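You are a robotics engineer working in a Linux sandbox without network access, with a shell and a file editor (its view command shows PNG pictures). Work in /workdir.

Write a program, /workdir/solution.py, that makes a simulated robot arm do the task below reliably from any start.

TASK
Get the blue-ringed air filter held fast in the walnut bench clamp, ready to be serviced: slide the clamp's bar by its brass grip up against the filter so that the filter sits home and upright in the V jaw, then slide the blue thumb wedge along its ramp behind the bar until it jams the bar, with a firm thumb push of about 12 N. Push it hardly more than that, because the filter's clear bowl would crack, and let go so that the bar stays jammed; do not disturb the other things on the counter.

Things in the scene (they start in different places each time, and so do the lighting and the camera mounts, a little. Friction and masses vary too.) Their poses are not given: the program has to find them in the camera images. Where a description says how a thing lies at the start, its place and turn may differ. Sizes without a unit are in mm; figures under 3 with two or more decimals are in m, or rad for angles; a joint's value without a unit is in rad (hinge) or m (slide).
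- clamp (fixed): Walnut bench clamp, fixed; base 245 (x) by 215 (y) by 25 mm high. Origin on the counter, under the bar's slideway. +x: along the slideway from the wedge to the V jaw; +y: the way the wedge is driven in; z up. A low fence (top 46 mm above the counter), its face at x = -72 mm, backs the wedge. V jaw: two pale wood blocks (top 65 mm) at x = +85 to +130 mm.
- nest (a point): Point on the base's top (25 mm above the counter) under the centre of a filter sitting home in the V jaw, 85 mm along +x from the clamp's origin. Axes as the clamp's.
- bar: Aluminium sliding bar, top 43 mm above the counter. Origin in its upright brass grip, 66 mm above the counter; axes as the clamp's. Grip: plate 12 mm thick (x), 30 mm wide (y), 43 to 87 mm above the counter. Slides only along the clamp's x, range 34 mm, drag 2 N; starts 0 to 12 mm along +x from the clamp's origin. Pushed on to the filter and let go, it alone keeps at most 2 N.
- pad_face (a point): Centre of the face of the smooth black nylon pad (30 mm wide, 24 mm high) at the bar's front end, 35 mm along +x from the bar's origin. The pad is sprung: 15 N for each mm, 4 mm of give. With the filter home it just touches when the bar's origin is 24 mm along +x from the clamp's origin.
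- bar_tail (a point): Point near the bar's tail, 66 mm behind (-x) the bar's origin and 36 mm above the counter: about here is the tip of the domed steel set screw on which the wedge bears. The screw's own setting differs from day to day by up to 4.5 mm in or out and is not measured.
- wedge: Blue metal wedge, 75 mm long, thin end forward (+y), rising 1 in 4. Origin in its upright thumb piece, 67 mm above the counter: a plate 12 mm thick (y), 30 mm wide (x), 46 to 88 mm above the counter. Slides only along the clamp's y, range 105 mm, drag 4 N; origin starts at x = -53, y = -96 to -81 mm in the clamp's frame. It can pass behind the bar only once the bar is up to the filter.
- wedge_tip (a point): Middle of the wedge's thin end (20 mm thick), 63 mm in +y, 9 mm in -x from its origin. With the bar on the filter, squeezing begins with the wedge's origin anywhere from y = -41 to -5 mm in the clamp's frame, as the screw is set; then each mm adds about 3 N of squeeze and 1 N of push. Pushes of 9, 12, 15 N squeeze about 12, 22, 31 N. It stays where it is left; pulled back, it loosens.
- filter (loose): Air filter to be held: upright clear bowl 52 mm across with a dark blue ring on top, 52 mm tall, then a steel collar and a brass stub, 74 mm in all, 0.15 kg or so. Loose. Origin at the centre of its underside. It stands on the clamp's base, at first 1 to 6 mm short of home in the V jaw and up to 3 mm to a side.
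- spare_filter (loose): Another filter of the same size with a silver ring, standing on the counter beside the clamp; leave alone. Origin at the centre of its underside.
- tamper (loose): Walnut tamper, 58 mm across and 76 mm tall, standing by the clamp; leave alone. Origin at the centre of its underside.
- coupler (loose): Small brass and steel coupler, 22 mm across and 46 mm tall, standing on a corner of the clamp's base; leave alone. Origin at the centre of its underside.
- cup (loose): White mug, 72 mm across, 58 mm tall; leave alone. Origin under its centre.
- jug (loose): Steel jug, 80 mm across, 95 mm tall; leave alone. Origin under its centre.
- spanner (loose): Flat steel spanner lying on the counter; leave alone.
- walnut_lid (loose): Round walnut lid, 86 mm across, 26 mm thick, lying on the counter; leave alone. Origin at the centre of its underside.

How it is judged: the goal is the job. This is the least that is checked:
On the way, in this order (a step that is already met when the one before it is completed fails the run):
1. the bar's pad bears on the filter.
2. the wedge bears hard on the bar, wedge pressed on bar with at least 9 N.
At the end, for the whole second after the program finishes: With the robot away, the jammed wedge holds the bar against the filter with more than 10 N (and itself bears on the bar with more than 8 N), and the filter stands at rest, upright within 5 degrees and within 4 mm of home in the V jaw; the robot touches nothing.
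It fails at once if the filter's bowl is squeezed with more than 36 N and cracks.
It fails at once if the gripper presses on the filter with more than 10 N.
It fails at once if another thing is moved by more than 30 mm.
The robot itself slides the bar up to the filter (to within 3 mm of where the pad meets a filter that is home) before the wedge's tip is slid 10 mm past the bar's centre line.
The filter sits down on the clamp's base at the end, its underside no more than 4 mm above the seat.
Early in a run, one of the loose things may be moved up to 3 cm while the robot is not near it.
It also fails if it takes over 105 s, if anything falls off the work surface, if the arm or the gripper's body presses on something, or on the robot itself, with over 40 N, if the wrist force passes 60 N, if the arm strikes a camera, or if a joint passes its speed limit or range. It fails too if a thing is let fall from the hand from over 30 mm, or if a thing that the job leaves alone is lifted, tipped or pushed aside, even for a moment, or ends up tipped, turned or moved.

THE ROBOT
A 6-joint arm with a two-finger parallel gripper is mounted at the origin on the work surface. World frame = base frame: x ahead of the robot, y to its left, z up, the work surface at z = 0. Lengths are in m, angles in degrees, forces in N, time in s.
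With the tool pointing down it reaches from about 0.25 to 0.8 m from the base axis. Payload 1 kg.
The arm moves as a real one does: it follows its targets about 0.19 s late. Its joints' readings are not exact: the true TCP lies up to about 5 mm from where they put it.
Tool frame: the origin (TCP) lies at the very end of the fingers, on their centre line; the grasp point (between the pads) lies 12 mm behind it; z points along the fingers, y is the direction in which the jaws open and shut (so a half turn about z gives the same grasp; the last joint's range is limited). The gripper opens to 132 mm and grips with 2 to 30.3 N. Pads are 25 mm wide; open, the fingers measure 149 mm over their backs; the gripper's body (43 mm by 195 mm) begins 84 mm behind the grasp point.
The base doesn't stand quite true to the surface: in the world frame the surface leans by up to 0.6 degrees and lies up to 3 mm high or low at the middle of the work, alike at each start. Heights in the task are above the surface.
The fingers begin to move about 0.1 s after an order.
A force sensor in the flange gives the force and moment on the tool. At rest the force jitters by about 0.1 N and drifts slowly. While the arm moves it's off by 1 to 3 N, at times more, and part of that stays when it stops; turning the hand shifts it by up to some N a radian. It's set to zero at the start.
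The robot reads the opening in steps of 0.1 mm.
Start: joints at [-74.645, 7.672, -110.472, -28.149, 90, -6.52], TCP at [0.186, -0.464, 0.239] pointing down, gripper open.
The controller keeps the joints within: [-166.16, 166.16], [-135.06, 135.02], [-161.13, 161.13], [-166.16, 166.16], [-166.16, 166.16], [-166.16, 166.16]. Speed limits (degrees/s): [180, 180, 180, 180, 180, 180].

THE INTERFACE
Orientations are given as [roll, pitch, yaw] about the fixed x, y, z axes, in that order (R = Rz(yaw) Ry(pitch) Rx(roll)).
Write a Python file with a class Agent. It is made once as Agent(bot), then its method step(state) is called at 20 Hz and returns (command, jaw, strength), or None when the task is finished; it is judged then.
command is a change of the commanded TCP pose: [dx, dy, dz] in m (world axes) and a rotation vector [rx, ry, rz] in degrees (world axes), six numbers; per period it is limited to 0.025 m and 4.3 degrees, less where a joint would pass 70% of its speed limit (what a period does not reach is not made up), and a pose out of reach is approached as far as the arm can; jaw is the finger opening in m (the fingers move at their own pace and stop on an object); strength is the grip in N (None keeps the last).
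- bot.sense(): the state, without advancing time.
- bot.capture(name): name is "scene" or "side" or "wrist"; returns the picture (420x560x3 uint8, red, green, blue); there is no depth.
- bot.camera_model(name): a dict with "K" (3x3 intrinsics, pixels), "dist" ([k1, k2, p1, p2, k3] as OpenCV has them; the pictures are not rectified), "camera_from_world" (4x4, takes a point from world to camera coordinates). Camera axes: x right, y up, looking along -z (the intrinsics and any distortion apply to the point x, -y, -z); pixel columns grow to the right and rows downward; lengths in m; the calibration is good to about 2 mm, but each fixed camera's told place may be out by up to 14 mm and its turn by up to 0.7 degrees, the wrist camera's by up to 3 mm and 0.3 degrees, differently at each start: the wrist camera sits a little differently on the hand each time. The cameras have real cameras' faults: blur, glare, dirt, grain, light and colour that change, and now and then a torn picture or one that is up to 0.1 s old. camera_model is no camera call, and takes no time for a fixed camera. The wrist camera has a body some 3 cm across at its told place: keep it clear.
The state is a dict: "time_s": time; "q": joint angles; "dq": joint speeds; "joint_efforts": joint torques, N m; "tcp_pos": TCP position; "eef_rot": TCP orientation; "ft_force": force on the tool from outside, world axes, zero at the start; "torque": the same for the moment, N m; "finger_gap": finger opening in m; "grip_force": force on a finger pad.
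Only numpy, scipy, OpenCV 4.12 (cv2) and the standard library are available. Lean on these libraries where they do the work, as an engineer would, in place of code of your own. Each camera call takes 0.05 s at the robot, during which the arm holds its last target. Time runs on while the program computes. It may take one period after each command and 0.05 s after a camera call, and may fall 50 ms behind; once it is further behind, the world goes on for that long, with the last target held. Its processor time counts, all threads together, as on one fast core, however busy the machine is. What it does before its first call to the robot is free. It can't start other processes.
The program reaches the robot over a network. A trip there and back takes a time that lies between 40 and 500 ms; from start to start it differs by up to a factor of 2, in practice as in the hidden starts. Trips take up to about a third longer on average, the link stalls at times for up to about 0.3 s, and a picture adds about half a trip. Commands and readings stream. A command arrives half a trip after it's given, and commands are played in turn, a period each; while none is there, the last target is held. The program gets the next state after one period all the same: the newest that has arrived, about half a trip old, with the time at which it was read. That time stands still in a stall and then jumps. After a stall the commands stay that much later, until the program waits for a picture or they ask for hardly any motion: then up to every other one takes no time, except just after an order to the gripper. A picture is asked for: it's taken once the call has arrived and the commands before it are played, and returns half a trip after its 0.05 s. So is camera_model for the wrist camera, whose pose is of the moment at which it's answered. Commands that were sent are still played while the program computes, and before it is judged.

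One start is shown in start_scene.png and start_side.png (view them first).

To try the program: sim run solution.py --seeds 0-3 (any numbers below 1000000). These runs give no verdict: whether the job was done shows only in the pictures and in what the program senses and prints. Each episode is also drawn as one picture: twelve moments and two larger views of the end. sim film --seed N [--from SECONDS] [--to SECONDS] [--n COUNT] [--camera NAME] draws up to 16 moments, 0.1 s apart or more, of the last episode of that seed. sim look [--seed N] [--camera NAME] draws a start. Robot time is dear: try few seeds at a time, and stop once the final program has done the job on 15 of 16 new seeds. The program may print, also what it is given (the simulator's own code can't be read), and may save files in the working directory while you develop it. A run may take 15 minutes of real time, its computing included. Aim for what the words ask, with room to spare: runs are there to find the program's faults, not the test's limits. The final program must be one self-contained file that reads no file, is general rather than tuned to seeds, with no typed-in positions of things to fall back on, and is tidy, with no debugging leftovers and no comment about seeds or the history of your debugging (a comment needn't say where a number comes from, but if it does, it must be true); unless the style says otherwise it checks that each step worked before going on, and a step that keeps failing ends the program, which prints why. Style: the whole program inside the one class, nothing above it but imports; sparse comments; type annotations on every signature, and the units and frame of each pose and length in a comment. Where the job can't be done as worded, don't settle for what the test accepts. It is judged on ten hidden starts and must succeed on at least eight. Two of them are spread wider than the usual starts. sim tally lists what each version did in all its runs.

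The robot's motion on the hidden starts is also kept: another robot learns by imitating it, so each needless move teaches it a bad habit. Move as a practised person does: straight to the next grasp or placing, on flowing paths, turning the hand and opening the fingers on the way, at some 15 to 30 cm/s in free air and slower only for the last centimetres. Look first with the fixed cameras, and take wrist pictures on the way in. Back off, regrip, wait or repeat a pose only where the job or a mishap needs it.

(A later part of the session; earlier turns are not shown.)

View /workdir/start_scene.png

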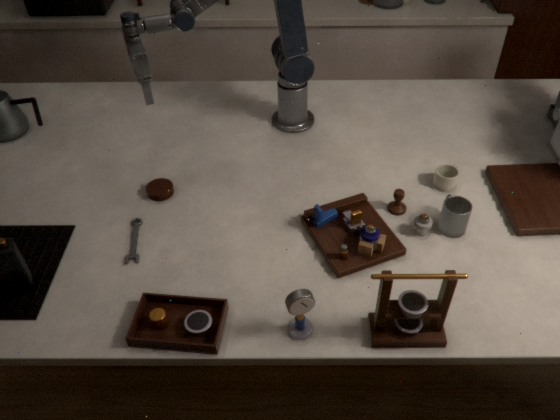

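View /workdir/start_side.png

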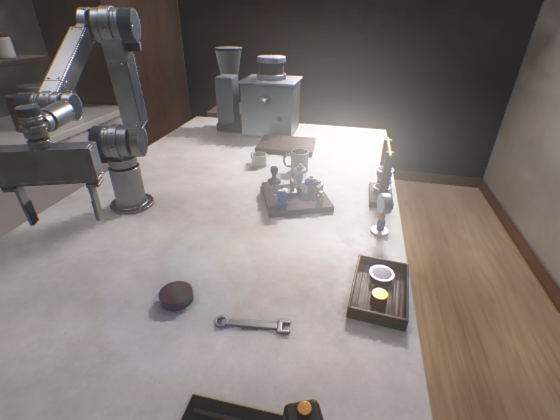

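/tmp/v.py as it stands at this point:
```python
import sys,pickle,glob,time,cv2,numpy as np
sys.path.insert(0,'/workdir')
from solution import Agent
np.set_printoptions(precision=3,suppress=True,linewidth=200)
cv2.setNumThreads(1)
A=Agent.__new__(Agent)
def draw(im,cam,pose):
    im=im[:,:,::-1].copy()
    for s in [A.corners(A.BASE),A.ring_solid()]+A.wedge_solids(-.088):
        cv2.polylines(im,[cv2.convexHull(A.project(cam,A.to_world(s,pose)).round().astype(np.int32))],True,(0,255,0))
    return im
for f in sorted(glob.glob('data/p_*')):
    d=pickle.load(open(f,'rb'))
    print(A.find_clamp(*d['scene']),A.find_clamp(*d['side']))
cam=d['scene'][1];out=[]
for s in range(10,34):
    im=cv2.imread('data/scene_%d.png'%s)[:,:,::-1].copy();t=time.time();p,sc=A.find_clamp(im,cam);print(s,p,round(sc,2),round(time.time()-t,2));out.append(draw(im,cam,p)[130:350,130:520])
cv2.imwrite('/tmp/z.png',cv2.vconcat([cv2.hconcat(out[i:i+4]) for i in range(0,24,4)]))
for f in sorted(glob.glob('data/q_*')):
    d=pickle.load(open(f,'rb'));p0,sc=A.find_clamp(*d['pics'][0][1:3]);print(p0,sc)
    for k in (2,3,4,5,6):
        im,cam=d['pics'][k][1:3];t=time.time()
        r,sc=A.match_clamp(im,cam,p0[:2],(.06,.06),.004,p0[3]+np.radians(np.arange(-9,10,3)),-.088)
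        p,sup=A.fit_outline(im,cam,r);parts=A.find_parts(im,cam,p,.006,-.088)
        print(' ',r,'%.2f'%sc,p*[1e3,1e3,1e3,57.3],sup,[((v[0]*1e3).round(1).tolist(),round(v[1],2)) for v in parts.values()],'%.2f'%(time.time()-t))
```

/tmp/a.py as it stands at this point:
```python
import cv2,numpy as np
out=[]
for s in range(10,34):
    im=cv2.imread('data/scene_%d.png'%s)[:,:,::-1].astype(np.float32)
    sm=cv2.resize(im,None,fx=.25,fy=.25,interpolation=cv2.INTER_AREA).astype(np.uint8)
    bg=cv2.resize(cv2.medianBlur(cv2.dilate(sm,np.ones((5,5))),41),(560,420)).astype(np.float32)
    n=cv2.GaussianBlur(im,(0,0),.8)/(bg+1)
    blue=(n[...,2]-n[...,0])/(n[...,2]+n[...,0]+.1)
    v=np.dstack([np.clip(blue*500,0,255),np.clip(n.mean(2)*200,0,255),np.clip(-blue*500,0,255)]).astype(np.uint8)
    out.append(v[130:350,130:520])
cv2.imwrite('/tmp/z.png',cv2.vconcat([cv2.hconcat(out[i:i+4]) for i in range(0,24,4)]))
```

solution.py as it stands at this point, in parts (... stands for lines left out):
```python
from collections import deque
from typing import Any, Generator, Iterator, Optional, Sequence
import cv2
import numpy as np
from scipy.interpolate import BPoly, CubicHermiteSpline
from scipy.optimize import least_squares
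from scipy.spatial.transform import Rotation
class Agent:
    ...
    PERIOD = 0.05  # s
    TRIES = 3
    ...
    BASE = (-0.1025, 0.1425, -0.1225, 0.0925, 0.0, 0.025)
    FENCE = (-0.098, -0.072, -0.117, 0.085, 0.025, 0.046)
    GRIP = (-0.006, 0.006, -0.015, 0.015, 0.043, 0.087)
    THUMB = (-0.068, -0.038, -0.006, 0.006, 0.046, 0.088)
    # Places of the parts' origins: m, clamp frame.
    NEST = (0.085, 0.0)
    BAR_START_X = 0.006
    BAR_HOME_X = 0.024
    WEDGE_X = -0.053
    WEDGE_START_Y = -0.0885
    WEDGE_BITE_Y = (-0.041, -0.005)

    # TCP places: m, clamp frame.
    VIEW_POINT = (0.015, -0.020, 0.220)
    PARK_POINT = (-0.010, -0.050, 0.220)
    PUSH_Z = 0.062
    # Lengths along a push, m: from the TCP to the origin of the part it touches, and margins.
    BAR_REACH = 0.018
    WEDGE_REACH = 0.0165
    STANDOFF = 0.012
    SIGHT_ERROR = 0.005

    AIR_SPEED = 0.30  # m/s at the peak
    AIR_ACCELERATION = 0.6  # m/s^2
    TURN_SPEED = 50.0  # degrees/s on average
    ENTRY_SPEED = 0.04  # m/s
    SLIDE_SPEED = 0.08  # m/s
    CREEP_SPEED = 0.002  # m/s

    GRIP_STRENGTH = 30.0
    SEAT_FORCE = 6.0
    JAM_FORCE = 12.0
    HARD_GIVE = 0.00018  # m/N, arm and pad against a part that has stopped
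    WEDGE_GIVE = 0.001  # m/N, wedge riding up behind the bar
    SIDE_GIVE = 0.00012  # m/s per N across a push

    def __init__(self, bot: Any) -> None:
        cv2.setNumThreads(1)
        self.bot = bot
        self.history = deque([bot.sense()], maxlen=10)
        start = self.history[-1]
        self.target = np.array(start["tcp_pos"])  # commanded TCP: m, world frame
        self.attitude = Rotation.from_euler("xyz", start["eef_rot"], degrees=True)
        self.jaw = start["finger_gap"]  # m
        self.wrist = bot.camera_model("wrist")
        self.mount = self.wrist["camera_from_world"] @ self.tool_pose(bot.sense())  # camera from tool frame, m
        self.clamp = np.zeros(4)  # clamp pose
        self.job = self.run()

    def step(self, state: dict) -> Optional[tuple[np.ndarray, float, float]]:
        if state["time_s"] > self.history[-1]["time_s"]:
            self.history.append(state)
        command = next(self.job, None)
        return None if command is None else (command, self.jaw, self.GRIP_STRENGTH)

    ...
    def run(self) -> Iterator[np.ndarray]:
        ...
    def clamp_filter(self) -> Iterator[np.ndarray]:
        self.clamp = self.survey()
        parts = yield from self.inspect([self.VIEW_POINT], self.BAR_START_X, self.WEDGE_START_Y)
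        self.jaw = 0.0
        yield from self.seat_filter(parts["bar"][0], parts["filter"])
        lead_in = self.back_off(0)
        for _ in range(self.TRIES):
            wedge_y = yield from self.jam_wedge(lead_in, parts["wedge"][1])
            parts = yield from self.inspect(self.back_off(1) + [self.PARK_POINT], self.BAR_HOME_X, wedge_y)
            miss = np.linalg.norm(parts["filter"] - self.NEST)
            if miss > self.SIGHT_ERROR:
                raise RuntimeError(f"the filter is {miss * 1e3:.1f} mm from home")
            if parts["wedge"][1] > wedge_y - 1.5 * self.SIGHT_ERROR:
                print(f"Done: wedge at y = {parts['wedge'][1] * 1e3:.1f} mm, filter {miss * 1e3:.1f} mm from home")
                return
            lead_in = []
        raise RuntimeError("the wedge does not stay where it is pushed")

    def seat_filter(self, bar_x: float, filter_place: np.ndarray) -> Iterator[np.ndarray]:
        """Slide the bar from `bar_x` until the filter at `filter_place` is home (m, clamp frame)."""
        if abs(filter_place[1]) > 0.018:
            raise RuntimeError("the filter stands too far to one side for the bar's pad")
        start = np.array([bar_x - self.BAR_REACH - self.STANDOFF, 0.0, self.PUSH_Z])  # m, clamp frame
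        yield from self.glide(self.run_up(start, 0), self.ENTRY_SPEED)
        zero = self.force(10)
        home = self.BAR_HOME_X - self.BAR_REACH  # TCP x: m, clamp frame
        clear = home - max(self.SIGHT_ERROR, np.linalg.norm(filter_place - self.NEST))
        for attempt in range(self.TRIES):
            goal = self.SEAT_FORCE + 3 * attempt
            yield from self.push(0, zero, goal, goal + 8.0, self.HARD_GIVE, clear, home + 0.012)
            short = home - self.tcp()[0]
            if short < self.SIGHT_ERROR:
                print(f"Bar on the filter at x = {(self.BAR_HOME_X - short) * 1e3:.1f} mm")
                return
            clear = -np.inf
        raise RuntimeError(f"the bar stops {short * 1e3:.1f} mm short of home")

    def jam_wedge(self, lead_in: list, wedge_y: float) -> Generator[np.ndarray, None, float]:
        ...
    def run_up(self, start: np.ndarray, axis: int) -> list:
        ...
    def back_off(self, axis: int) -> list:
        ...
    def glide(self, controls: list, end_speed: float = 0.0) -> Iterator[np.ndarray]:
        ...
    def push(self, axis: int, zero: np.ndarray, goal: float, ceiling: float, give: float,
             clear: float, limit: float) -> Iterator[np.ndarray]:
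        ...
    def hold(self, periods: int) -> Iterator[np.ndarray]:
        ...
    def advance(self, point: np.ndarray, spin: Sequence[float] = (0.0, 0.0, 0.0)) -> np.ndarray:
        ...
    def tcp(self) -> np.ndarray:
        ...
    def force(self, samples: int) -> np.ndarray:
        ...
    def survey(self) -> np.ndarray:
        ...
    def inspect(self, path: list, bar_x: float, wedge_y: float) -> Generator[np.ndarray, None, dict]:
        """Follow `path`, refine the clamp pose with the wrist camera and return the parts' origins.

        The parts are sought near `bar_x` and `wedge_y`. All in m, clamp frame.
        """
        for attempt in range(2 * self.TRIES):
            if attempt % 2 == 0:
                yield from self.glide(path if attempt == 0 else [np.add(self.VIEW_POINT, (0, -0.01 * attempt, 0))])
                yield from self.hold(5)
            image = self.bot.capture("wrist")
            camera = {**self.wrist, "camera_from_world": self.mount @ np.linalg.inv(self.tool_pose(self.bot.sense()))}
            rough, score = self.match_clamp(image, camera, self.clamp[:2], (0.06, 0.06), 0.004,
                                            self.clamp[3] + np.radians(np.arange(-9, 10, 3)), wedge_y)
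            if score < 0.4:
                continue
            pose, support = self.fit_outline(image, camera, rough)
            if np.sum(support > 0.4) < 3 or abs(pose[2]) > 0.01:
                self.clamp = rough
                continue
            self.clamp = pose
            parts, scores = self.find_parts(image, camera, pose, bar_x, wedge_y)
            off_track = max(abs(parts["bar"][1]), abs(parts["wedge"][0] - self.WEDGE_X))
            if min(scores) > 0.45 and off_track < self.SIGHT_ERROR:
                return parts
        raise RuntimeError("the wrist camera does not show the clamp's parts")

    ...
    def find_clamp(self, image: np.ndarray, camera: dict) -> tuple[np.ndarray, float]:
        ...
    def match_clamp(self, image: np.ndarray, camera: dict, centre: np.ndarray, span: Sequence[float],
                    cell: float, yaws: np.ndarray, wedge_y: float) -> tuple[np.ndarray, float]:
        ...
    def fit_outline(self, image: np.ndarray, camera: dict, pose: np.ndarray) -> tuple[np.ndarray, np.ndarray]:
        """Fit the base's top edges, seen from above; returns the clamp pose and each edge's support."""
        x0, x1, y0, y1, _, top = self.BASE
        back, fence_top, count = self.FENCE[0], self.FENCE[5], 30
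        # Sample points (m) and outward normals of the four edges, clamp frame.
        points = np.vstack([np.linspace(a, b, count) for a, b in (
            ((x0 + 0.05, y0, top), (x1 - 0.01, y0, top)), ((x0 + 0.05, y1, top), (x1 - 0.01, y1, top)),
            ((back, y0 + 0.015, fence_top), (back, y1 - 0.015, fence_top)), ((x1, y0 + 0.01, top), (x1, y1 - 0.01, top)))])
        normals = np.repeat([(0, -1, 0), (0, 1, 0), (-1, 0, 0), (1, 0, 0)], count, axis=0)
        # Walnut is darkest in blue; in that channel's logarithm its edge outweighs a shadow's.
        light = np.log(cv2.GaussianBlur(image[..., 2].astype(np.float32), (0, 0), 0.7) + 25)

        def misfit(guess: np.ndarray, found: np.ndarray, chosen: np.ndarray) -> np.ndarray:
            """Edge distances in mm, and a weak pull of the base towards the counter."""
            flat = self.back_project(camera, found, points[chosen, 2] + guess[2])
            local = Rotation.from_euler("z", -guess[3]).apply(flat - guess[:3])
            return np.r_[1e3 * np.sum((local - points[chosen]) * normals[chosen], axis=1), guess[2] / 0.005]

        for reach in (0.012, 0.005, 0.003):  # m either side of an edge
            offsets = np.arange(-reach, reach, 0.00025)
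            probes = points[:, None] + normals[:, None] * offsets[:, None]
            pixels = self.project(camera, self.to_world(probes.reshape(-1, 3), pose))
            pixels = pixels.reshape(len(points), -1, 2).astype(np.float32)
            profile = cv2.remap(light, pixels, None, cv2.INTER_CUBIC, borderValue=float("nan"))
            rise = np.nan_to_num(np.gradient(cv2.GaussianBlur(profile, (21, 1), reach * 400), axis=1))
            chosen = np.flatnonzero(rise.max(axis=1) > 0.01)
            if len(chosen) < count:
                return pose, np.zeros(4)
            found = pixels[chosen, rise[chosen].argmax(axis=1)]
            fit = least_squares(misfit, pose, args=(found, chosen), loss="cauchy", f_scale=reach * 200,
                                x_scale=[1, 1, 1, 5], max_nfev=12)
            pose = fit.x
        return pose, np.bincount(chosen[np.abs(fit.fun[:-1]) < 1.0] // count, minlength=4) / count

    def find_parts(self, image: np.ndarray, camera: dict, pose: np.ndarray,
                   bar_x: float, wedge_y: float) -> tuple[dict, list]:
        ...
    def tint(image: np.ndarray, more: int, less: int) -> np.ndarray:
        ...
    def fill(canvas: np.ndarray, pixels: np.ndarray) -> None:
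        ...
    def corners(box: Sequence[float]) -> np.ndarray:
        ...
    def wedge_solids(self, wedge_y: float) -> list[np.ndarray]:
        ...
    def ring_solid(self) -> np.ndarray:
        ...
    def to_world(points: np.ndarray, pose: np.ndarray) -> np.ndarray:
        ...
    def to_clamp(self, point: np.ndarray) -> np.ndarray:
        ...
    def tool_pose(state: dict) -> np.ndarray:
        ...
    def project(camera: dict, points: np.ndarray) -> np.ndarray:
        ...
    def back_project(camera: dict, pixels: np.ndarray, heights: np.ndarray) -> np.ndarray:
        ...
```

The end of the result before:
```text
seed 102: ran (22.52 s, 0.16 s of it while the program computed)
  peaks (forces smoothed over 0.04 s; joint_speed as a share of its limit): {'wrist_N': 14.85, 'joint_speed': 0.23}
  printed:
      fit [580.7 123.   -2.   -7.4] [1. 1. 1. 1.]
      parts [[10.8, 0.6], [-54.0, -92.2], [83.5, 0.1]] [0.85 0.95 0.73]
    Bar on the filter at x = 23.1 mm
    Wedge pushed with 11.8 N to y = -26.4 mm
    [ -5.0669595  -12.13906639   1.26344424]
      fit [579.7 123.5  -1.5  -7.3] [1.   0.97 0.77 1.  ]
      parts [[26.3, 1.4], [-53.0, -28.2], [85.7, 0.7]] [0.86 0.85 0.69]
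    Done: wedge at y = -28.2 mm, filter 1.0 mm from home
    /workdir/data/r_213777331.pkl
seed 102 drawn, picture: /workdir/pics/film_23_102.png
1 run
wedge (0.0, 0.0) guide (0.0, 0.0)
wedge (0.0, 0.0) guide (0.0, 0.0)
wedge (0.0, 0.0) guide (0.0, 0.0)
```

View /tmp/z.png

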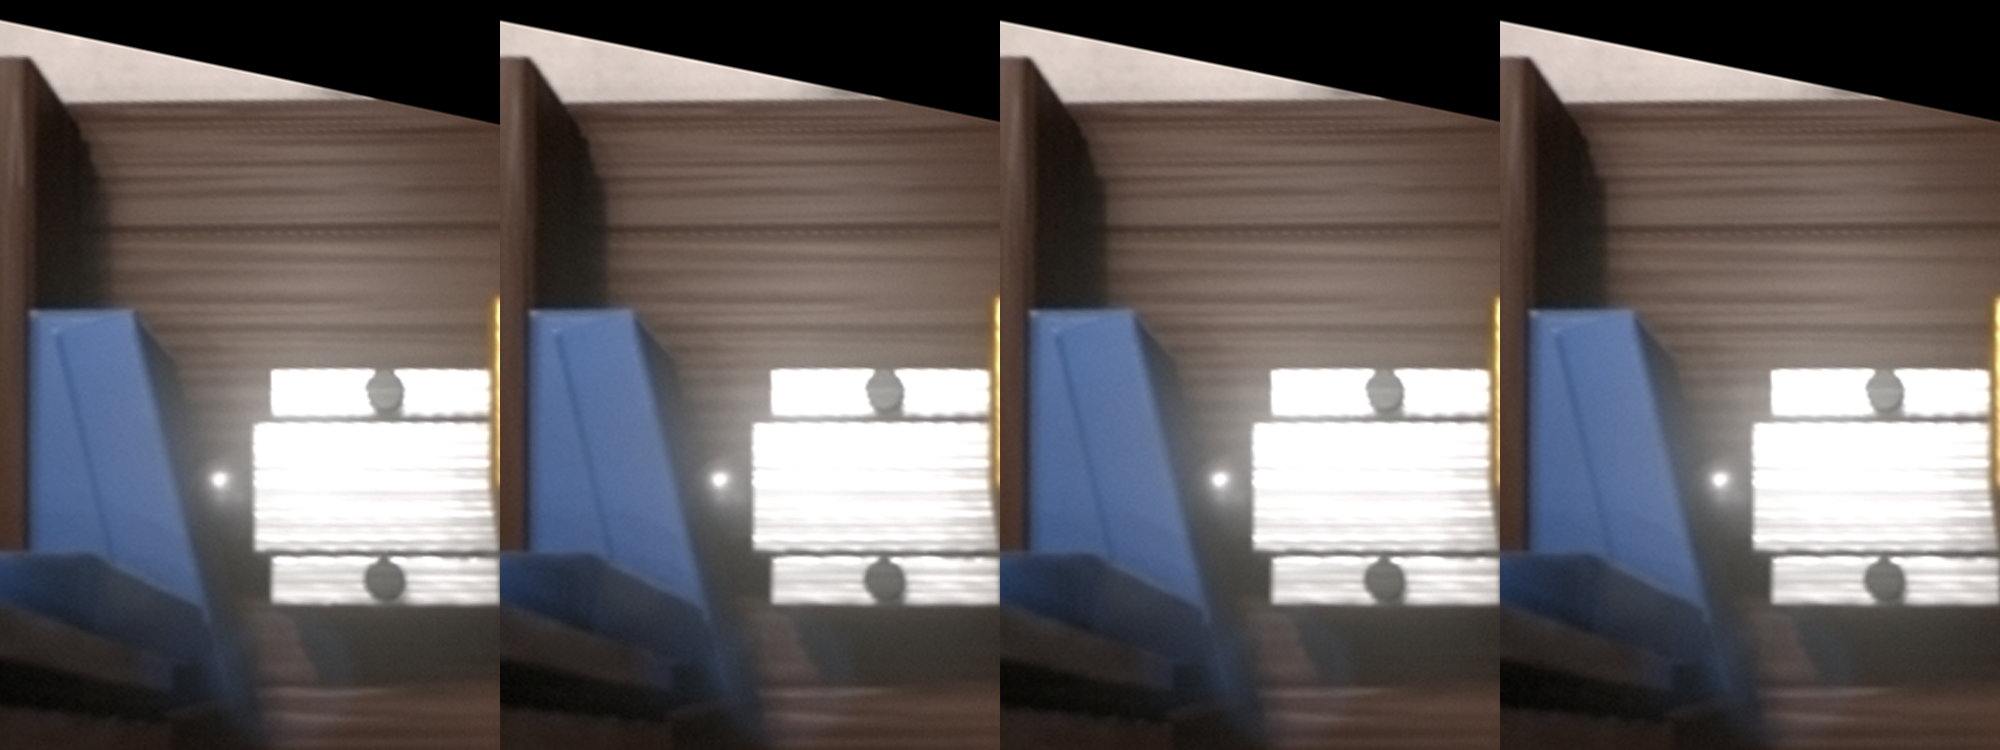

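```bash
cd /workdir; python3 - <<'E'
s=open('solution.py').read()
a=s.index("        points = np.vstack([np.linspace(a, b, count)");b=s.index("        normals = np.repeat")
s=s[:a]+'''        edges = (((x0 + 0.05, y0, top), (x1 - 0.01, y0, top)),
                 ((x0 + 0.05, y1, top), (x1 - 0.01, y1, top)),
                 ((back, y0 + 0.015, fence_top), (back, y1 - 0.015, fence_top)),
                 ((x1, y0 + 0.01, top), (x1, y1 - 0.01, top)))
        points = np.vstack([np.linspace(a, b, count) for a, b in edges])
'''+s[b:]
s=s.replace("# Sample points (m) and outward normals of the four edges, clamp frame.","# The four edges (m) and their outward normals, clamp frame.")
open('solution.py','w').write(s)
E
awk 'length>120{print FILENAME": "FNR}' solution.py; sed -n 240,400p solution.py; sim run solution.py --seeds 245,219,241,228 ; sim run solution.py --seeds 5000-5003
```

```text
                self.clamp = rough
                continue
            self.clamp = pose
            parts, scores = self.find_parts(image, camera, pose, bar_x, wedge_y)
            off_track = max(abs(parts["bar"][1]), abs(parts["wedge"][0] - self.WEDGE_X))
            if min(scores) > 0.45 and off_track < self.SIGHT_ERROR:
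                return parts
        raise RuntimeError("the wrist camera does not show the clamp's parts")

    # ---- Vision ----

    def find_clamp(self, image: np.ndarray, camera: dict) -> tuple[np.ndarray, float]:
        """Search the counter within reach (m, world frame); returns a clamp pose and its score."""
        pose, _ = self.match_clamp(image, camera, np.array([0.52, 0.0]), (0.28, 0.5), 0.01,
                                   np.radians(np.arange(-180, 180, 8)), self.WEDGE_START_Y)
        return self.match_clamp(image, camera, pose[:2], (0.03, 0.03), 0.004,
                                pose[3] + np.radians(np.arange(-10, 11, 2)), self.WEDGE_START_Y)

    def match_clamp(self, image: np.ndarray, camera: dict, centre: np.ndarray, span: Sequence[float],
                    cell: float, yaws: np.ndarray, wedge_y: float) -> tuple[np.ndarray, float]:
        """Correlate the dark base and the blue parts with a plan view of the picture.

        The origin is sought within `span` of `centre` (m, world x and y) on a grid of `cell` m.
        """
        height, radius = self.BASE[5], round(0.21 / cell)  # m above the counter; cells
        xs, ys = (c + cell * np.arange(-radius - round(s / cell), radius + round(s / cell) + 1)
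                  for c, s in zip(centre, span))
        grid = np.stack([*np.meshgrid(xs, ys), np.full((len(ys), len(xs)), height)], axis=-1)
        pixels = self.project(camera, grid.reshape(-1, 3)).reshape(len(ys), len(xs), 2).astype(np.float32)
        smooth = cv2.GaussianBlur(image.astype(np.float32), (0, 0), 1.2)
        plan = cv2.remap(smooth, pixels, None, cv2.INTER_LINEAR, borderMode=cv2.BORDER_REPLICATE)
        dark = -np.log(plan.mean(axis=2) + 15)
        blue = self.tint(plan, 2, 0)
        blue = cv2.morphologyEx(blue, cv2.MORPH_TOPHAT, np.ones((round(0.09 / cell),) * 2, np.uint8))
        blue = np.maximum(blue - cv2.blur(blue, (round(0.1 / cell),) * 2), 0)
        eye = np.linalg.inv(camera["camera_from_world"])[:3, 3]  # m, world frame

        best = (np.zeros(4), -1.0)
        for yaw in yaws:
            pose = np.r_[centre, 0.0, yaw]
            score = 0.0
            for feature, solids in ((dark, [self.corners(self.BASE), self.corners(self.FENCE)]),
                                    (blue, self.wedge_solids(wedge_y) + [self.ring_solid()])):
                template = np.zeros((2 * radius + 1,) * 2, np.uint8)
                for solid in solids:
                    rays = self.to_world(solid, pose) - eye
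                    shadow = eye[:2] + rays[:, :2] * (height - eye[2]) / rays[:, 2:]
                    self.fill(template, (shadow - centre) / cell + radius)
                score = score + cv2.matchTemplate(feature, template.astype(np.float32), cv2.TM_CCOEFF_NORMED) / 2
            _, peak, _, (column, row) = cv2.minMaxLoc(score)
            if peak > best[1]:
                best = (np.array([xs[column + radius], ys[row + radius], 0.0, yaw]), peak)
        return best

    def fit_outline(self, image: np.ndarray, camera: dict, pose: np.ndarray) -> tuple[np.ndarray, np.ndarray]:
        """Fit the base's top edges, seen from above; returns the clamp pose and each edge's support."""
        x0, x1, y0, y1, _, top = self.BASE
        back, fence_top, count = self.FENCE[0], self.FENCE[5], 30
        # The four edges (m) and their outward normals, clamp frame.
        edges = (((x0 + 0.05, y0, top), (x1 - 0.01, y0, top)),
                 ((x0 + 0.05, y1, top), (x1 - 0.01, y1, top)),
                 ((back, y0 + 0.015, fence_top), (back, y1 - 0.015, fence_top)),
                 ((x1, y0 + 0.01, top), (x1, y1 - 0.01, top)))
        points = np.vstack([np.linspace(a, b, count) for a, b in edges])
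        normals = np.repeat([(0, -1, 0), (0, 1, 0), (-1, 0, 0), (1, 0, 0)], count, axis=0)
        # Walnut is darkest in blue; in that channel's logarithm its edge outweighs a shadow's.
        light = np.log(cv2.GaussianBlur(image[..., 2].astype(np.float32), (0, 0), 0.7) + 25)

        def misfit(guess: np.ndarray, found: np.ndarray, chosen: np.ndarray) -> np.ndarray:
            """Edge distances in mm, and a weak pull of the base towards the counter."""
            flat = self.back_project(camera, found, points[chosen, 2] + guess[2])
            local = Rotation.from_euler("z", -guess[3]).apply(flat - guess[:3])
            return np.r_[1e3 * np.sum((local - points[chosen]) * normals[chosen], axis=1), guess[2] / 0.005]

        for reach in (0.012, 0.005, 0.003):  # m either side of an edge
            offsets = np.arange(-reach, reach, 0.00025)
            probes = points[:, None] + normals[:, None] * offsets[:, None]
            pixels = self.project(camera, self.to_world(probes.reshape(-1, 3), pose))
            pixels = pixels.reshape(len(points), -1, 2).astype(np.float32)
            profile = cv2.remap(light, pixels, None, cv2.INTER_CUBIC, borderValue=float("nan"))
            rise = np.nan_to_num(np.gradient(cv2.GaussianBlur(profile, (21, 1), reach * 400), axis=1))
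            chosen = np.flatnonzero(rise.max(axis=1) > 0.01)
            if len(chosen) < count:
                return pose, np.zeros(4)
            found = pixels[chosen, rise[chosen].argmax(axis=1)]
            fit = least_squares(misfit, pose, args=(found, chosen), loss="cauchy", f_scale=reach * 200,
                                x_scale=[1, 1, 1, 5], max_nfev=12)
            pose = fit.x
        return pose, np.bincount(chosen[np.abs(fit.fun[:-1]) < 1.0] // count, minlength=4) / count

    def find_parts(self, image: np.ndarray, camera: dict, pose: np.ndarray,
                   bar_x: float, wedge_y: float) -> tuple[dict, list]:
        """Origins (x, y in m, clamp frame) and match scores of the parts, sought near the given places."""
        smooth = cv2.GaussianBlur(image.astype(np.float32), (0, 0), 0.8)
        blue, brass = self.tint(smooth, 2, 0), smooth[..., 1] - smooth[..., 2]
        parts, scores = {}, []
        for name, feature, solids, origin in (
                ("bar", brass, [self.corners(self.GRIP)[1::2] + (bar_x, 0, 0)], (bar_x, 0.0)),
                ("wedge", blue, self.wedge_solids(wedge_y), (self.WEDGE_X, wedge_y)),
                ("filter", blue, [self.ring_solid()], self.NEST)):
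            shift = np.zeros(3)  # m, clamp frame
            middle = np.vstack(solids).mean(axis=0)
            for window in (45, 4):  # pixels
                outlines = [self.project(camera, self.to_world(solid + shift, pose)) for solid in solids]
                low = np.floor(np.vstack(outlines).min(axis=0)) - 5
                size = (np.ceil(np.vstack(outlines).max(axis=0)) + 5 - low).astype(int)
                template = np.zeros(size[::-1], np.uint8)
                for outline in outlines:
                    self.fill(template, outline - low)
                patch = cv2.getRectSubPix(feature, tuple(size + 2 * window), tuple(low + (size - 1) / 2))
                match = cv2.matchTemplate(patch, template.astype(np.float32), cv2.TM_CCOEFF_NORMED)
                _, score, _, peak = cv2.minMaxLoc(match)
                pixel = self.project(camera, self.to_world(middle + shift, pose)) + peak - window
                seen = self.back_project(camera, pixel, np.array([middle[2] + pose[2]]))[0]
                shift = Rotation.from_euler("z", -pose[3]).apply(seen - pose[:3]) - middle
            parts[name] = origin + shift[:2]
            scores.append(score)
        return parts, scores

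    @staticmethod
    def tint(image: np.ndarray, more: int, less: int) -> np.ndarray:
        return (image[..., more] - image[..., less]) / (image[..., more] + image[..., less] + 30)

    @staticmethod
    def fill(canvas: np.ndarray, pixels: np.ndarray) -> None:
        hull = cv2.convexHull(np.round(pixels * 16).astype(np.int32))
        cv2.fillConvexPoly(canvas, hull, 255, cv2.LINE_AA, 4)

    # ---- Geometry ----

    @staticmethod
    def corners(box: Sequence[float]) -> np.ndarray:
        """Corners of a box, bottom and top in turn: m, the box's frame."""
        return np.array([(x, y, z) for x in box[:2] for y in box[2:4] for z in box[4:]])

    def wedge_solids(self, wedge_y: float) -> list[np.ndarray]:
        """Corners of the wedge's ramp and thumb piece: m, clamp frame."""
        plan = ((-0.072, -0.012), (-0.033, -0.012), (-0.052, 0.063), (-0.072, 0.063))
        ramp = np.array([(x, y, z) for x, y in plan for z in (0.027, 0.046)])
        return [ramp + (0, wedge_y, 0), self.corners(self.THUMB) + (0, wedge_y, 0)]

    def ring_solid(self) -> np.ndarray:
        """Rim of the blue ring of a filter that is home: m, clamp frame."""
        return np.array([(self.NEST[0] + 0.027 * np.cos(a), 0.027 * np.sin(a), z)
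                         for a in np.linspace(0, 2 * np.pi, 20) for z in (0.072, 0.077)])

    @staticmethod
    def to_world(points: np.ndarray, pose: np.ndarray) -> np.ndarray:
        """From the frame of a clamp pose to the world frame, m."""
        return Rotation.from_euler("z", pose[3]).apply(points) + pose[:3]

    def to_clamp(self, point: np.ndarray) -> np.ndarray:
        """From the world frame to the clamp frame, m."""
        return Rotation.from_euler("z", -self.clamp[3]).apply(point - self.clamp[:3])

    @staticmethod
    def tool_pose(state: dict) -> np.ndarray:
        """World from tool frame, m."""
        pose = np.eye(4)
        pose[:3, :3] = Rotation.from_euler("xyz", state["eef_rot"], degrees=True).as_matrix()
        pose[:3, 3] = state["tcp_pos"]
seed 245: ran (19.25 s, 0.06 s of it while the program computed)
  peaks (forces smoothed over 0.04 s; joint_speed as a share of its limit): {'wrist_N': 14.1, 'joint_speed': 0.2}
  printed:
    Bar on the filter at x = 24.0 mm
    Wedge pushed with 12.6 N to y = 0.2 mm
    Done: wedge at y = 1.1 mm, filter 0.7 mm from home
seed 219: ran (17.17 s, 0.06 s of it while the program computed)
  peaks (forces smoothed over 0.04 s; joint_speed as a share of its limit): {'wrist_N': 13.86, 'joint_speed': 0.22}
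  printed:
    Bar on the filter at x = 25.4 mm
    Wedge pushed with 11.7 N to y = -16.8 mm
    Done: wedge at y = -20.5 mm, filter 2.6 mm from home
seed 241: ran (5.64 s, 0.07 s of it while the program computed)
  peaks (forces smoothed over 0.04 s; joint_speed as a share of its limit): {'wrist_N': 0.43, 'joint_speed': 0.2}
  printed:
    Stopped: the filter stands too far to one side for the bar's pad
seed 228: ran (17.02 s, 0.06 s of it while the program computed)
  peaks (forces smoothed over 0.04 s; joint_speed as a share of its limit): {'wrist_N': 13.53, 'joint_speed': 0.21}
  printed:
    Bar on the filter at x = 22.9 mm
    Wedge pushed with 11.7 N to y = -34.7 mm
    Done: wedge at y = -33.8 mm, filter 0.7 mm from home
seed 219 drawn, picture: /workdir/pics/film_27_219.png
seed 228 drawn, picture: /workdir/pics/film_27_228.png
seed 241 drawn, picture: /workdir/pics/film_27_241.png
seed 245 drawn, picture: /workdir/pics/film_27_245.png
4 run
seed 5000: ran (16.96 s, 0.06 s of it while the program computed)
  peaks (forces smoothed over 0.04 s; joint_speed as a share of its limit): {'wrist_N': 16.24, 'joint_speed': 0.2}
  printed:
    Bar on the filter at x = 25.0 mm
    Wedge pushed with 12.2 N to y = -27.6 mm
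    Done: wedge at y = -27.5 mm, filter 0.7 mm from home
seed 5001: ran (20.03 s, 0.11 s of it while the program computed)
  peaks (forces smoothed over 0.04 s; joint_speed as a share of its limit): {'wrist_N': 13.48, 'joint_speed': 0.23}
  printed:
    Bar on the filter at x = 25.4 mm
    Wedge pushed with 12.0 N to y = 4.9 mm
    Done: wedge at y = 2.1 mm, filter 2.0 mm from home
seed 5002: ran (17.35 s, 0.11 s of it while the program computed)
  peaks (forces smoothed over 0.04 s; joint_speed as a share of its limit): {'wrist_N': 15.53, 'joint_speed': 0.23}
  printed:
    Bar on the filter at x = 23.9 mm
    Wedge pushed with 12.3 N to y = -24.1 mm
    Done: wedge at y = -27.7 mm, filter 2.0 mm from home
seed 5003: ran (17.19 s, 0.11 s of it while the program computed)
  peaks (forces smoothed over 0.04 s; joint_speed as a share of its limit): {'wrist_N': 16.56, 'joint_speed': 0.19}
  printed:
    Bar on the filter at x = 26.8 mm
    Wedge pushed with 11.9 N to y = -19.6 mm
    Done: wedge at y = -20.5 mm, filter 1.0 mm from home
seed 5000 drawn, picture: /workdir/pics/film_31_5000.png
seed 5001 drawn, picture: /workdir/pics/film_31_5001.png
seed 5002 drawn, picture: /workdir/pics/film_31_5002.png
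seed 5003 drawn, picture: /workdir/pics/film_31_5003.png
4 run
```

View /workdir/pics/film_27_241.png

```bash
cd /workdir; cat solution.py devtail.py > dev.py; sim run dev.py --seeds 241
```

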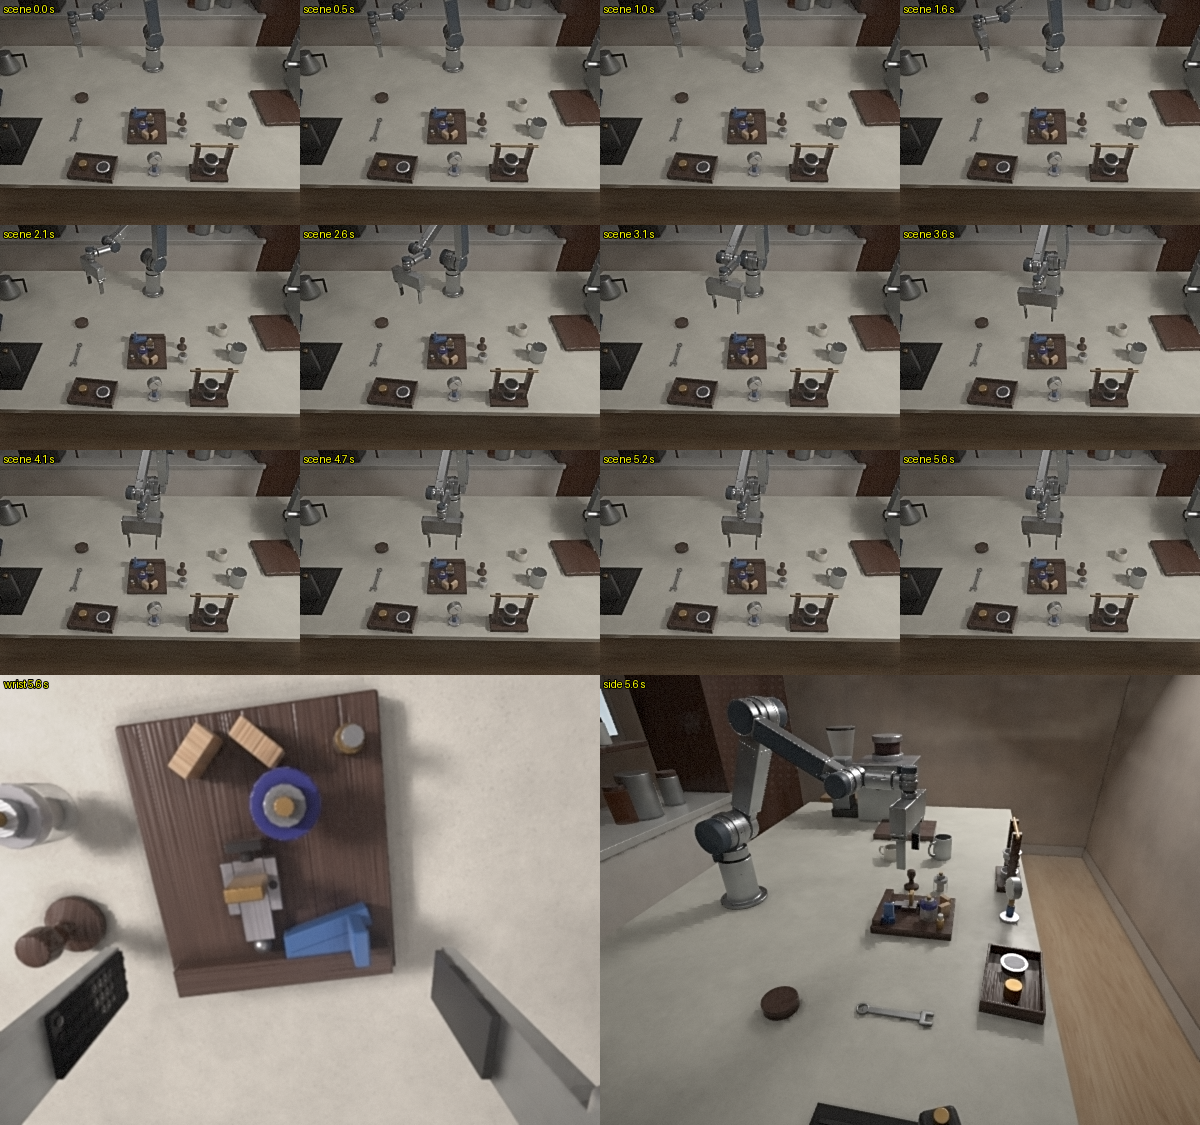

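```text
seed 241: ran (5.68 s, 0.11 s of it while the program computed)
  peaks (forces smoothed over 0.04 s; joint_speed as a share of its limit): {'wrist_N': 0.43, 'joint_speed': 0.2}
  printed:
      match [590. -30.   0.  -4.] 0.73
      match [594. -22.   0.  -6.] 0.75
      match [614. -14.   0.  -6.] 0.64
      fit [ 6.054e+02 -1.020e+01  1.000e-01  1.400e+00] [1.  0.9 1.  1. ]
      parts [[4.5, 1.1], [-51.4, -84.0], [65.9, -35.4]] [0.88 0.92 0.49]
    Stopped: the filter stands too far to one side for the bar's pad
    /workdir/data/r_213834688.pkl
seed 241 drawn, picture: /workdir/pics/film_32_241.png
1 run
```

```bash
cd /workdir; seq 260 379 | xargs -P1 -I{} sh -c 'f=$(sim look --seed {} --camera scene | cut -d" " -f2); mv $f data/scene_{}.png'
cat > /tmp/m.py <<'E'
import sys,pickle,glob,cv2,numpy as np
sys.path.insert(0,'/workdir')
from solution import Agent
A=Agent.__new__(Agent);cam=pickle.load(open(sorted(glob.glob('data/p_*'))[0],'rb'))['scene'][1];R=[]
for f in sorted(glob.glob('data/scene_*')):
    im=cv2.imread(f)[:,:,::-1].copy();p,sc=A.find_clamp(im,cam)
    xs=np.arange(-120,160,1.5)/1e3;ys=np.arange(120,-140,-1.5)/1e3;X,Y=np.meshgrid(xs,ys)
    uv=A.project(cam,A.to_world(np.c_[X.ravel(),Y.ravel(),np.full(X.size,.07)],p)).reshape(*X.shape,2).astype(np.float32)
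    v=cv2.remap(im[:,:,::-1].copy(),uv,None,cv2.INTER_CUBIC);v=cv2.convertScaleAbs(v,alpha=110/v.mean());cv2.putText(v,f[11:-4]+' %.2f'%sc,(0,14),0,.5,(0,0,255),2);R.append((sc,v,p))
R.sort(key=lambda r:r[0]);print(len(R),np.min([r[2] for r in R],0),np.max([r[2] for r in R],0))
V=[r[1] for r in R[:60]]
cv2.imwrite('/tmp/z.png',cv2.vconcat([cv2.hconcat(V[i:i+10]) for i in range(0,60,10)]))
E
python3 /tmp/m.py
```

View /tmp/z.png

```text
204 [ 0.484     -0.222      0.        -0.9424778] [0.682      0.232      0.         0.87266463]
```

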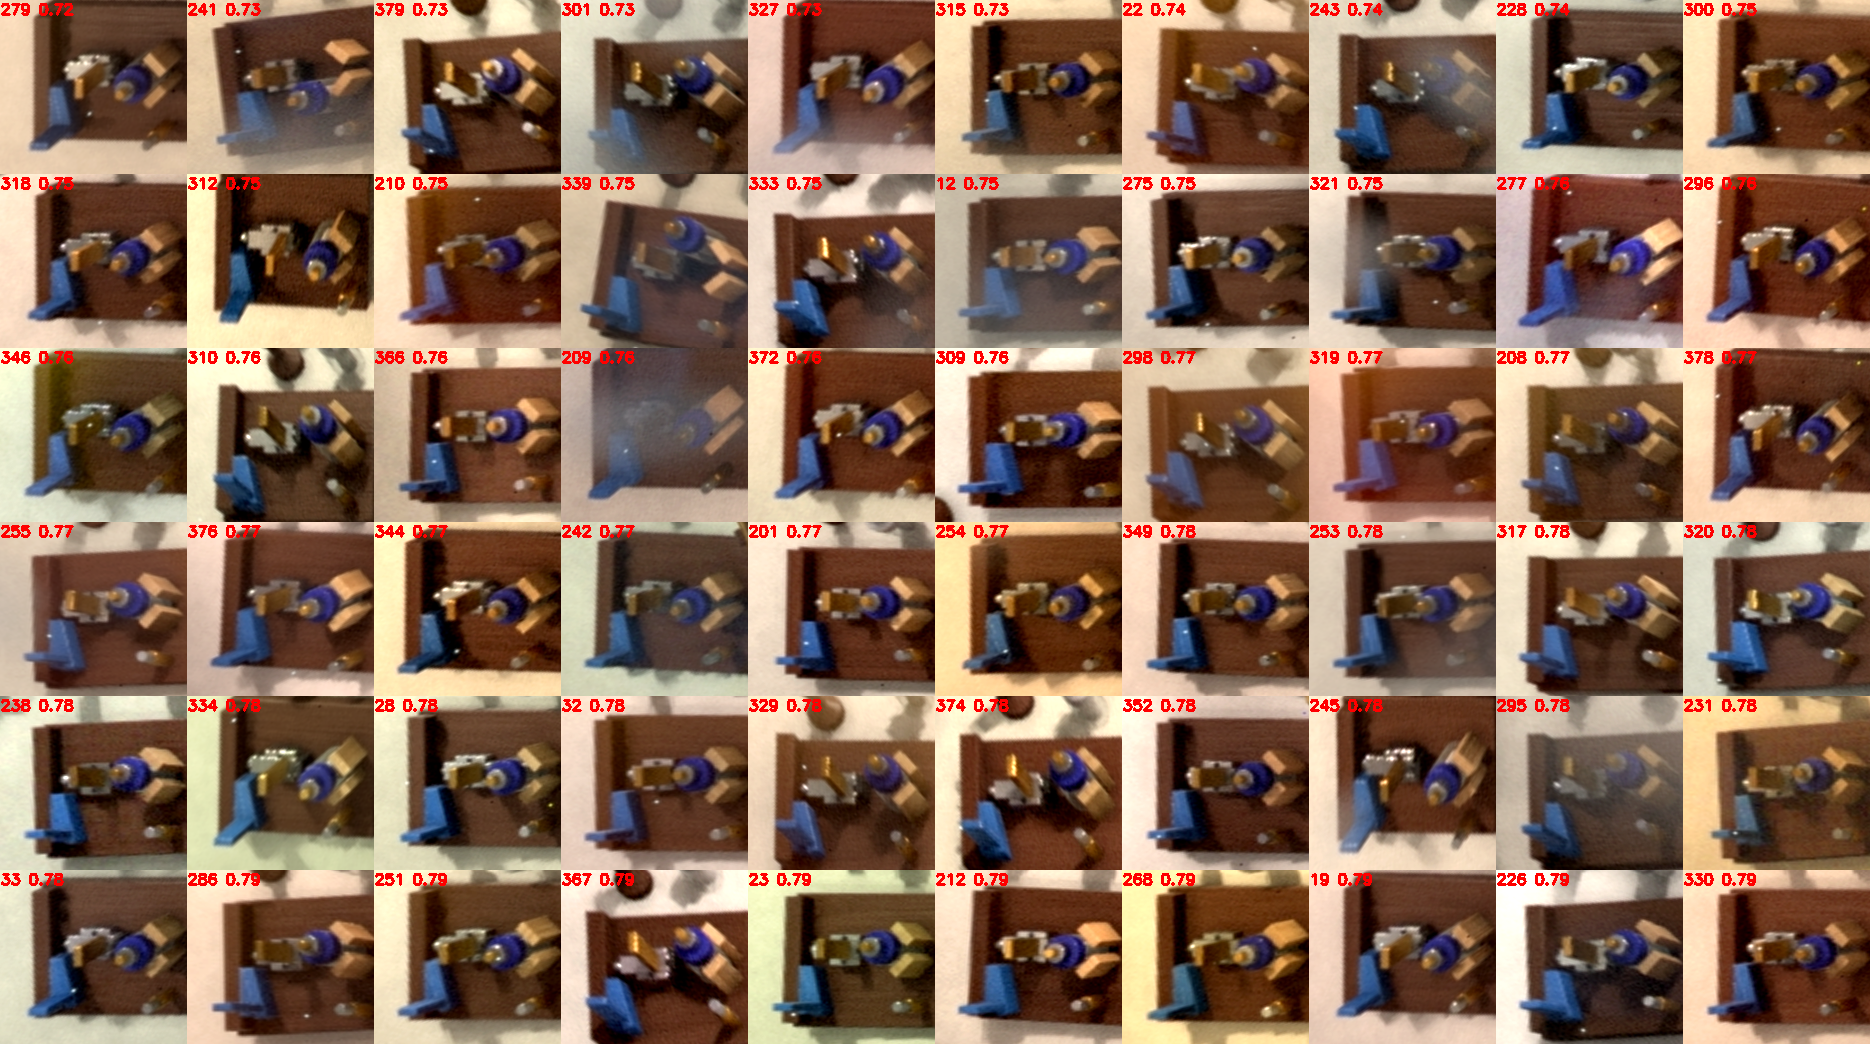

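```bash
cd /workdir; python3 - <<'E'
s=open('solution.py').read()
def rep(a,b):
    global s
    assert s.count(a)==1,a
    s=s.replace(a,b)
rep('''        parts = yield from self.inspect([self.VIEW_POINT], self.BAR_START_X, self.WEDGE_START_Y)
        self.jaw = 0.0
''','''        parts = yield from self.line_up_filter()
        self.jaw, self.strength = 0.0, self.SHUT_STRENGTH
''')
rep('''        if abs(filter_place[1]) > 0.018:
            raise RuntimeError("the filter stands too far to one side for the bar's pad")
''','')
rep('''    def seat_filter(''','''    def line_up_filter(self) -> Generator[np.ndarray, None, dict]:
        """Look at the parts; a filter that the pad would miss is first stood in front of it."""
        path = []
        for attempt in range(self.TRIES + 1):
            parts = yield from self.inspect(path + [self.VIEW_POINT], self.BAR_START_X, self.WEDGE_START_Y)
            if abs(parts["filter"][1]) < self.PAD_CATCH:
                return parts
            if attempt < self.TRIES:
                touching = self.NEST[0] - (self.BAR_HOME_X - parts["bar"][0])  # filter x: m, clamp frame
                yield from self.carry_filter(parts["filter"], ((touching + self.NEST[0]) / 2, 0.0))
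                path = [self.to_clamp(self.target) + (0.0, 0.0, 0.1)] * 2
        raise RuntimeError("the filter cannot be stood in front of the bar")

    def carry_filter(self, source: Sequence[float], goal: Sequence[float]) -> Iterator[np.ndarray]:
        """Lift the filter lightly by its ring from `source` to `goal` (x, y in m, clamp frame)."""
        pick, place = np.r_[source, self.RING_GRASP_Z], np.r_[goal, self.RING_GRASP_Z + 0.001]  # m, clamp frame
        above = np.array([0.0, 0.0, 0.06])  # m, clears the V jaw
        width = 2 * self.RING_RADIUS
        self.jaw, self.strength = width + 0.022, self.CARRY_STRENGTH
        yield from self.glide([pick + above, pick + above, pick])
        yield from self.hold(4)
        for self.jaw in np.linspace(self.jaw, width - 0.012, 20):
            yield from self.hold(1)
        yield from self.hold(10)
        if abs(self.history[-1]["finger_gap"] - width) < 0.006:
            yield from self.glide([pick + above] * 3 + [place + above] * 3 + [place])
            yield from self.hold(8)
        else:
            print("The fingers missed the filter's ring")
        self.jaw = self.OPEN_JAW
        yield from self.hold(5)

    def seat_filter(''')
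rep('''    WEDGE_BITE_Y = (-0.041, -0.005)
''','''    WEDGE_BITE_Y = (-0.041, -0.005)
    PAD_CATCH = 0.010  # m, the filter's sideways offset that pad and V jaw take up
    RING_RADIUS = 0.027  # m
    OPEN_JAW = 0.132  # m
''')
rep('''    PUSH_Z = 0.062
''','''    PUSH_Z = 0.062
    RING_GRASP_Z = 0.070
''')
rep('''    GRIP_STRENGTH = 30.0
''','''    SHUT_STRENGTH = 30.0
    CARRY_STRENGTH = 3.0
''')
rep('''        self.jaw = start["finger_gap"]  # m
''','''        self.jaw, self.strength = self.OPEN_JAW, self.CARRY_STRENGTH
''')
rep("self.jaw, self.GRIP_STRENGTH)","self.jaw, self.strength)")
rep('''        for self.jaw in np.linspace(self.jaw, width - 0.012, 20):
''','''        for gap in np.linspace(self.jaw, width - 0.012, 20):
            self.jaw = gap
''')
rep("(self.NEST[0] + 0.027 * np.cos(a), 0.027 * np.sin(a), z)","(self.NEST[0] + self.RING_RADIUS * np.cos(a), self.RING_RADIUS * np.sin(a), z)")
rep('''        pose, _ = self.match_clamp(image, camera, np.array([0.52, 0.0]), (0.28, 0.5), 0.01,
                                   np.radians(np.arange(-180, 180, 8)), self.WEDGE_START_Y)
        return self.match_clamp(image, camera, pose[:2], (0.03, 0.03), 0.004,
                                pose[3] + np.radians(np.arange(-10, 11, 2)), self.WEDGE_START_Y)
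''','''        wedge = self.wedge_solids(self.WEDGE_START_Y)
        pose, score = self.match_clamp(image, camera, np.array([0.52, 0.0]), (0.28, 0.5), 0.01,
                                       np.radians(np.arange(-180, 180, 8)), wedge + [self.ring_solid()])
        # The filter is loose, so it helps to recognise the clamp but not to place it.
        pose, _ = self.match_clamp(image, camera, pose[:2], (0.04, 0.04), 0.004,
                                   pose[3] + np.radians(np.arange(-16, 17, 2)), wedge)
        return pose, score
''')
rep("yaws: np.ndarray, wedge_y: float)","yaws: np.ndarray, blue_solids: list)")
rep("(blue, self.wedge_solids(wedge_y) + [self.ring_solid()])","(blue, blue_solids)")
rep('''on a grid of `cell` m.
''','''on a grid of `cell` m.
        `blue_solids` are sets of corners: m, clamp frame.
''')
rep("np.arange(-9, 10, 3)), wedge_y)","np.arange(-12, 13, 3)),\n                                            self.wedge_solids(wedge_y))")
rep('''        for name, feature, solids, origin in (
''','''        for name, feature, solids, origin, reach in (
''')
rep("(bar_x, 0.0)),","(bar_x, 0.0), 45),");rep("(self.WEDGE_X, wedge_y)),","(self.WEDGE_X, wedge_y), 45),");rep("[self.ring_solid()], self.NEST)):","[self.ring_solid()], self.NEST, 100)):");rep("in (45, 4)","in (reach, 4)")
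open('solution.py','w').write(s)
E
cat > /tmp/v.py <<'E'
import sys,pickle,glob,cv2,numpy as np
sys.path.insert(0,'/workdir')
from solution import Agent
np.set_printoptions(precision=1,suppress=True,linewidth=200)
A=Agent.__new__(Agent);S=[1e3,1e3,1e3,57.3]
cam=pickle.load(open(sorted(glob.glob('data/p_*'))[0],'rb'))['scene'][1]
sc=sorted((round(A.find_clamp(cv2.imread(f)[:,:,::-1].copy(),cam)[1],2),f[11:-4]) for f in glob.glob('data/scene_*'));print(sc[:10])
for f in sorted(glob.glob('data/p_*')):
    d=pickle.load(open(f,'rb'));print([(p*S,round(s,2)) for p,s in (A.find_clamp(*d['scene']),A.find_clamp(*d['side']))])
for f in sorted(glob.glob('data/r_*')):
    d=pickle.load(open(f,'rb'));p0,s0=A.find_clamp(d['pics'][0][1],d['pics'][0][3]);n,im,st,_=d['pics'][1]
    cam={**d['wrist'],'camera_from_world':d['mount']@np.linalg.inv(A.tool_pose(st))}
    r,s=A.match_clamp(im,cam,p0[:2],(.06,.06),.004,p0[3]+np.radians(np.arange(-12,13,3)),A.wedge_solids(-.0885));p,sup=A.fit_outline(im,cam,r);parts,ps=A.find_parts(im,cam,p,.006,-.0885)
    print((p0-p)*S,'%.2f'%s0,(r-p)*S,'%.2f'%s,sup,parts['filter']*1e3,'%.2f'%min(ps))
E
python3 /tmp/v.py
```

```text
[(0.67, '315'), (0.68, '279'), (0.69, '12'), (0.69, '275'), (0.69, '300'), (0.69, '318'), (0.7, '210'), (0.7, '228'), (0.7, '243'), (0.7, '310')]
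[(array([620., -80.,   0., -24.]), 0.75), (array([626., -96.,   0., -22.]), 0.7)]
[(array([550., 214.,   0.,  36.]), 0.77), (array([544., 200.,   0.,  34.]), 0.78)]
[(array([530., -78.,   0., -14.]), 0.7), (array([ 552., -168.,    0., -130.]), 0.6)]
[(array([546.,  36.,   0., -30.]), 0.8), (array([574.,  16.,   0., -28.]), 0.61)]
[(array([560., -10.,   0., -10.]), 0.8), (array([ 594.,  -74.,    0., -120.]), 0.56)]
[(array([570., 150.,   0.,  -4.]), 0.77), (array([564., 170.,   0.,  -2.]), 0.77)]
[12.7 -0.7 -0.7  2.5] 0.77 [ 0.7 -0.7 -0.7 -0.5] 0.72 [1.  1.  0.7 1. ] [82.7  0.1] 0.69
[-27.2   9.8  -1.9  -2.4] 0.80 [ 4.8 -2.2 -1.9 -2.4] 0.54 [1.  1.  0.8 0.5] [83.6  1.6] 0.76
[ 2.9 -3.3  1.8 -0. ] 0.79 [ 2.9 -3.3  1.8 -0. ] 0.64 [1.  0.9 1.  1. ] [82.7  1.6] 0.74
[-3.1  9.2 -3.5 -2.3] 0.75 [ 0.9 -6.8 -3.5 -2.3] 0.57 [1.  0.7 1.  0.8] [83.5  3.1] 0.73
[-4.2 -0.4  0.3  0. ] 0.80 [-0.2 -4.4  0.3  0. ] 0.66 [1.  0.9 1.  1. ] [83.4  4.6] 0.67
[-15.4   9.1   1.4  -2. ] 0.72 [ 4.6 -6.9  1.4 -2. ] 0.66 [1.  0.8 1.  1. ] [82.6  4.6] 0.72
[-16.7   1.    1.9  -0.6] 0.73 [ 3.3 -3.   1.9 -0.6] 0.68 [1. 1. 1. 1.] [83.5  0.8] 0.73
[-6.5  7.2 -1.   0.1] 0.76 [ 1.5 -0.8 -1.   0.1] 0.59 [1. 1. 1. 1.] [84.3  0. ] 0.72
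[ 6.1 -5.3  0.7  0. ] 0.79 [ 2.1  2.7  0.7 -3. ] 0.67 [1. 1. 1. 1.] [85. -0.] 0.69
[ 8.1 -1.1 -0.3 -4. ] 0.81 [ 0.1  2.9 -0.3 -1. ] 0.61 [1.  0.8 1.  1. ] [82.  4.] 0.70
[ 6.5  0.5 -1.3 -4.5] 0.74 [ 2.5  0.5 -1.3 -1.5] 0.67 [1. 1. 1. 1.] [82.   1.6] 0.70
[-26.6  -2.9  -0.5  -2.3] 0.78 [ 5.4 -2.9 -0.5 -2.3] 0.63 [1. 1. 1. 1.] [82.1 -1.4] 0.72
[ -9.7 -11.5  -1.5   1. ] 0.79 [-1.7 -3.5 -1.5  1. ] 0.64 [1.  0.9 1.  1. ] [85.  -0.8] 0.77
[-16.7   1.    2.   -0.6] 0.73 [ 3.3 -3.   2.  -0.6] 0.68 [1. 1. 1. 1.] [83.5  0.1] 0.73
[-11.4  -7.8  -0.1  -3.4] 0.73 [ 4.6  0.2 -0.1 -3.4] 0.69 [1.  0.9 1.  1. ] [ 65.4 -39.3] 0.61
```

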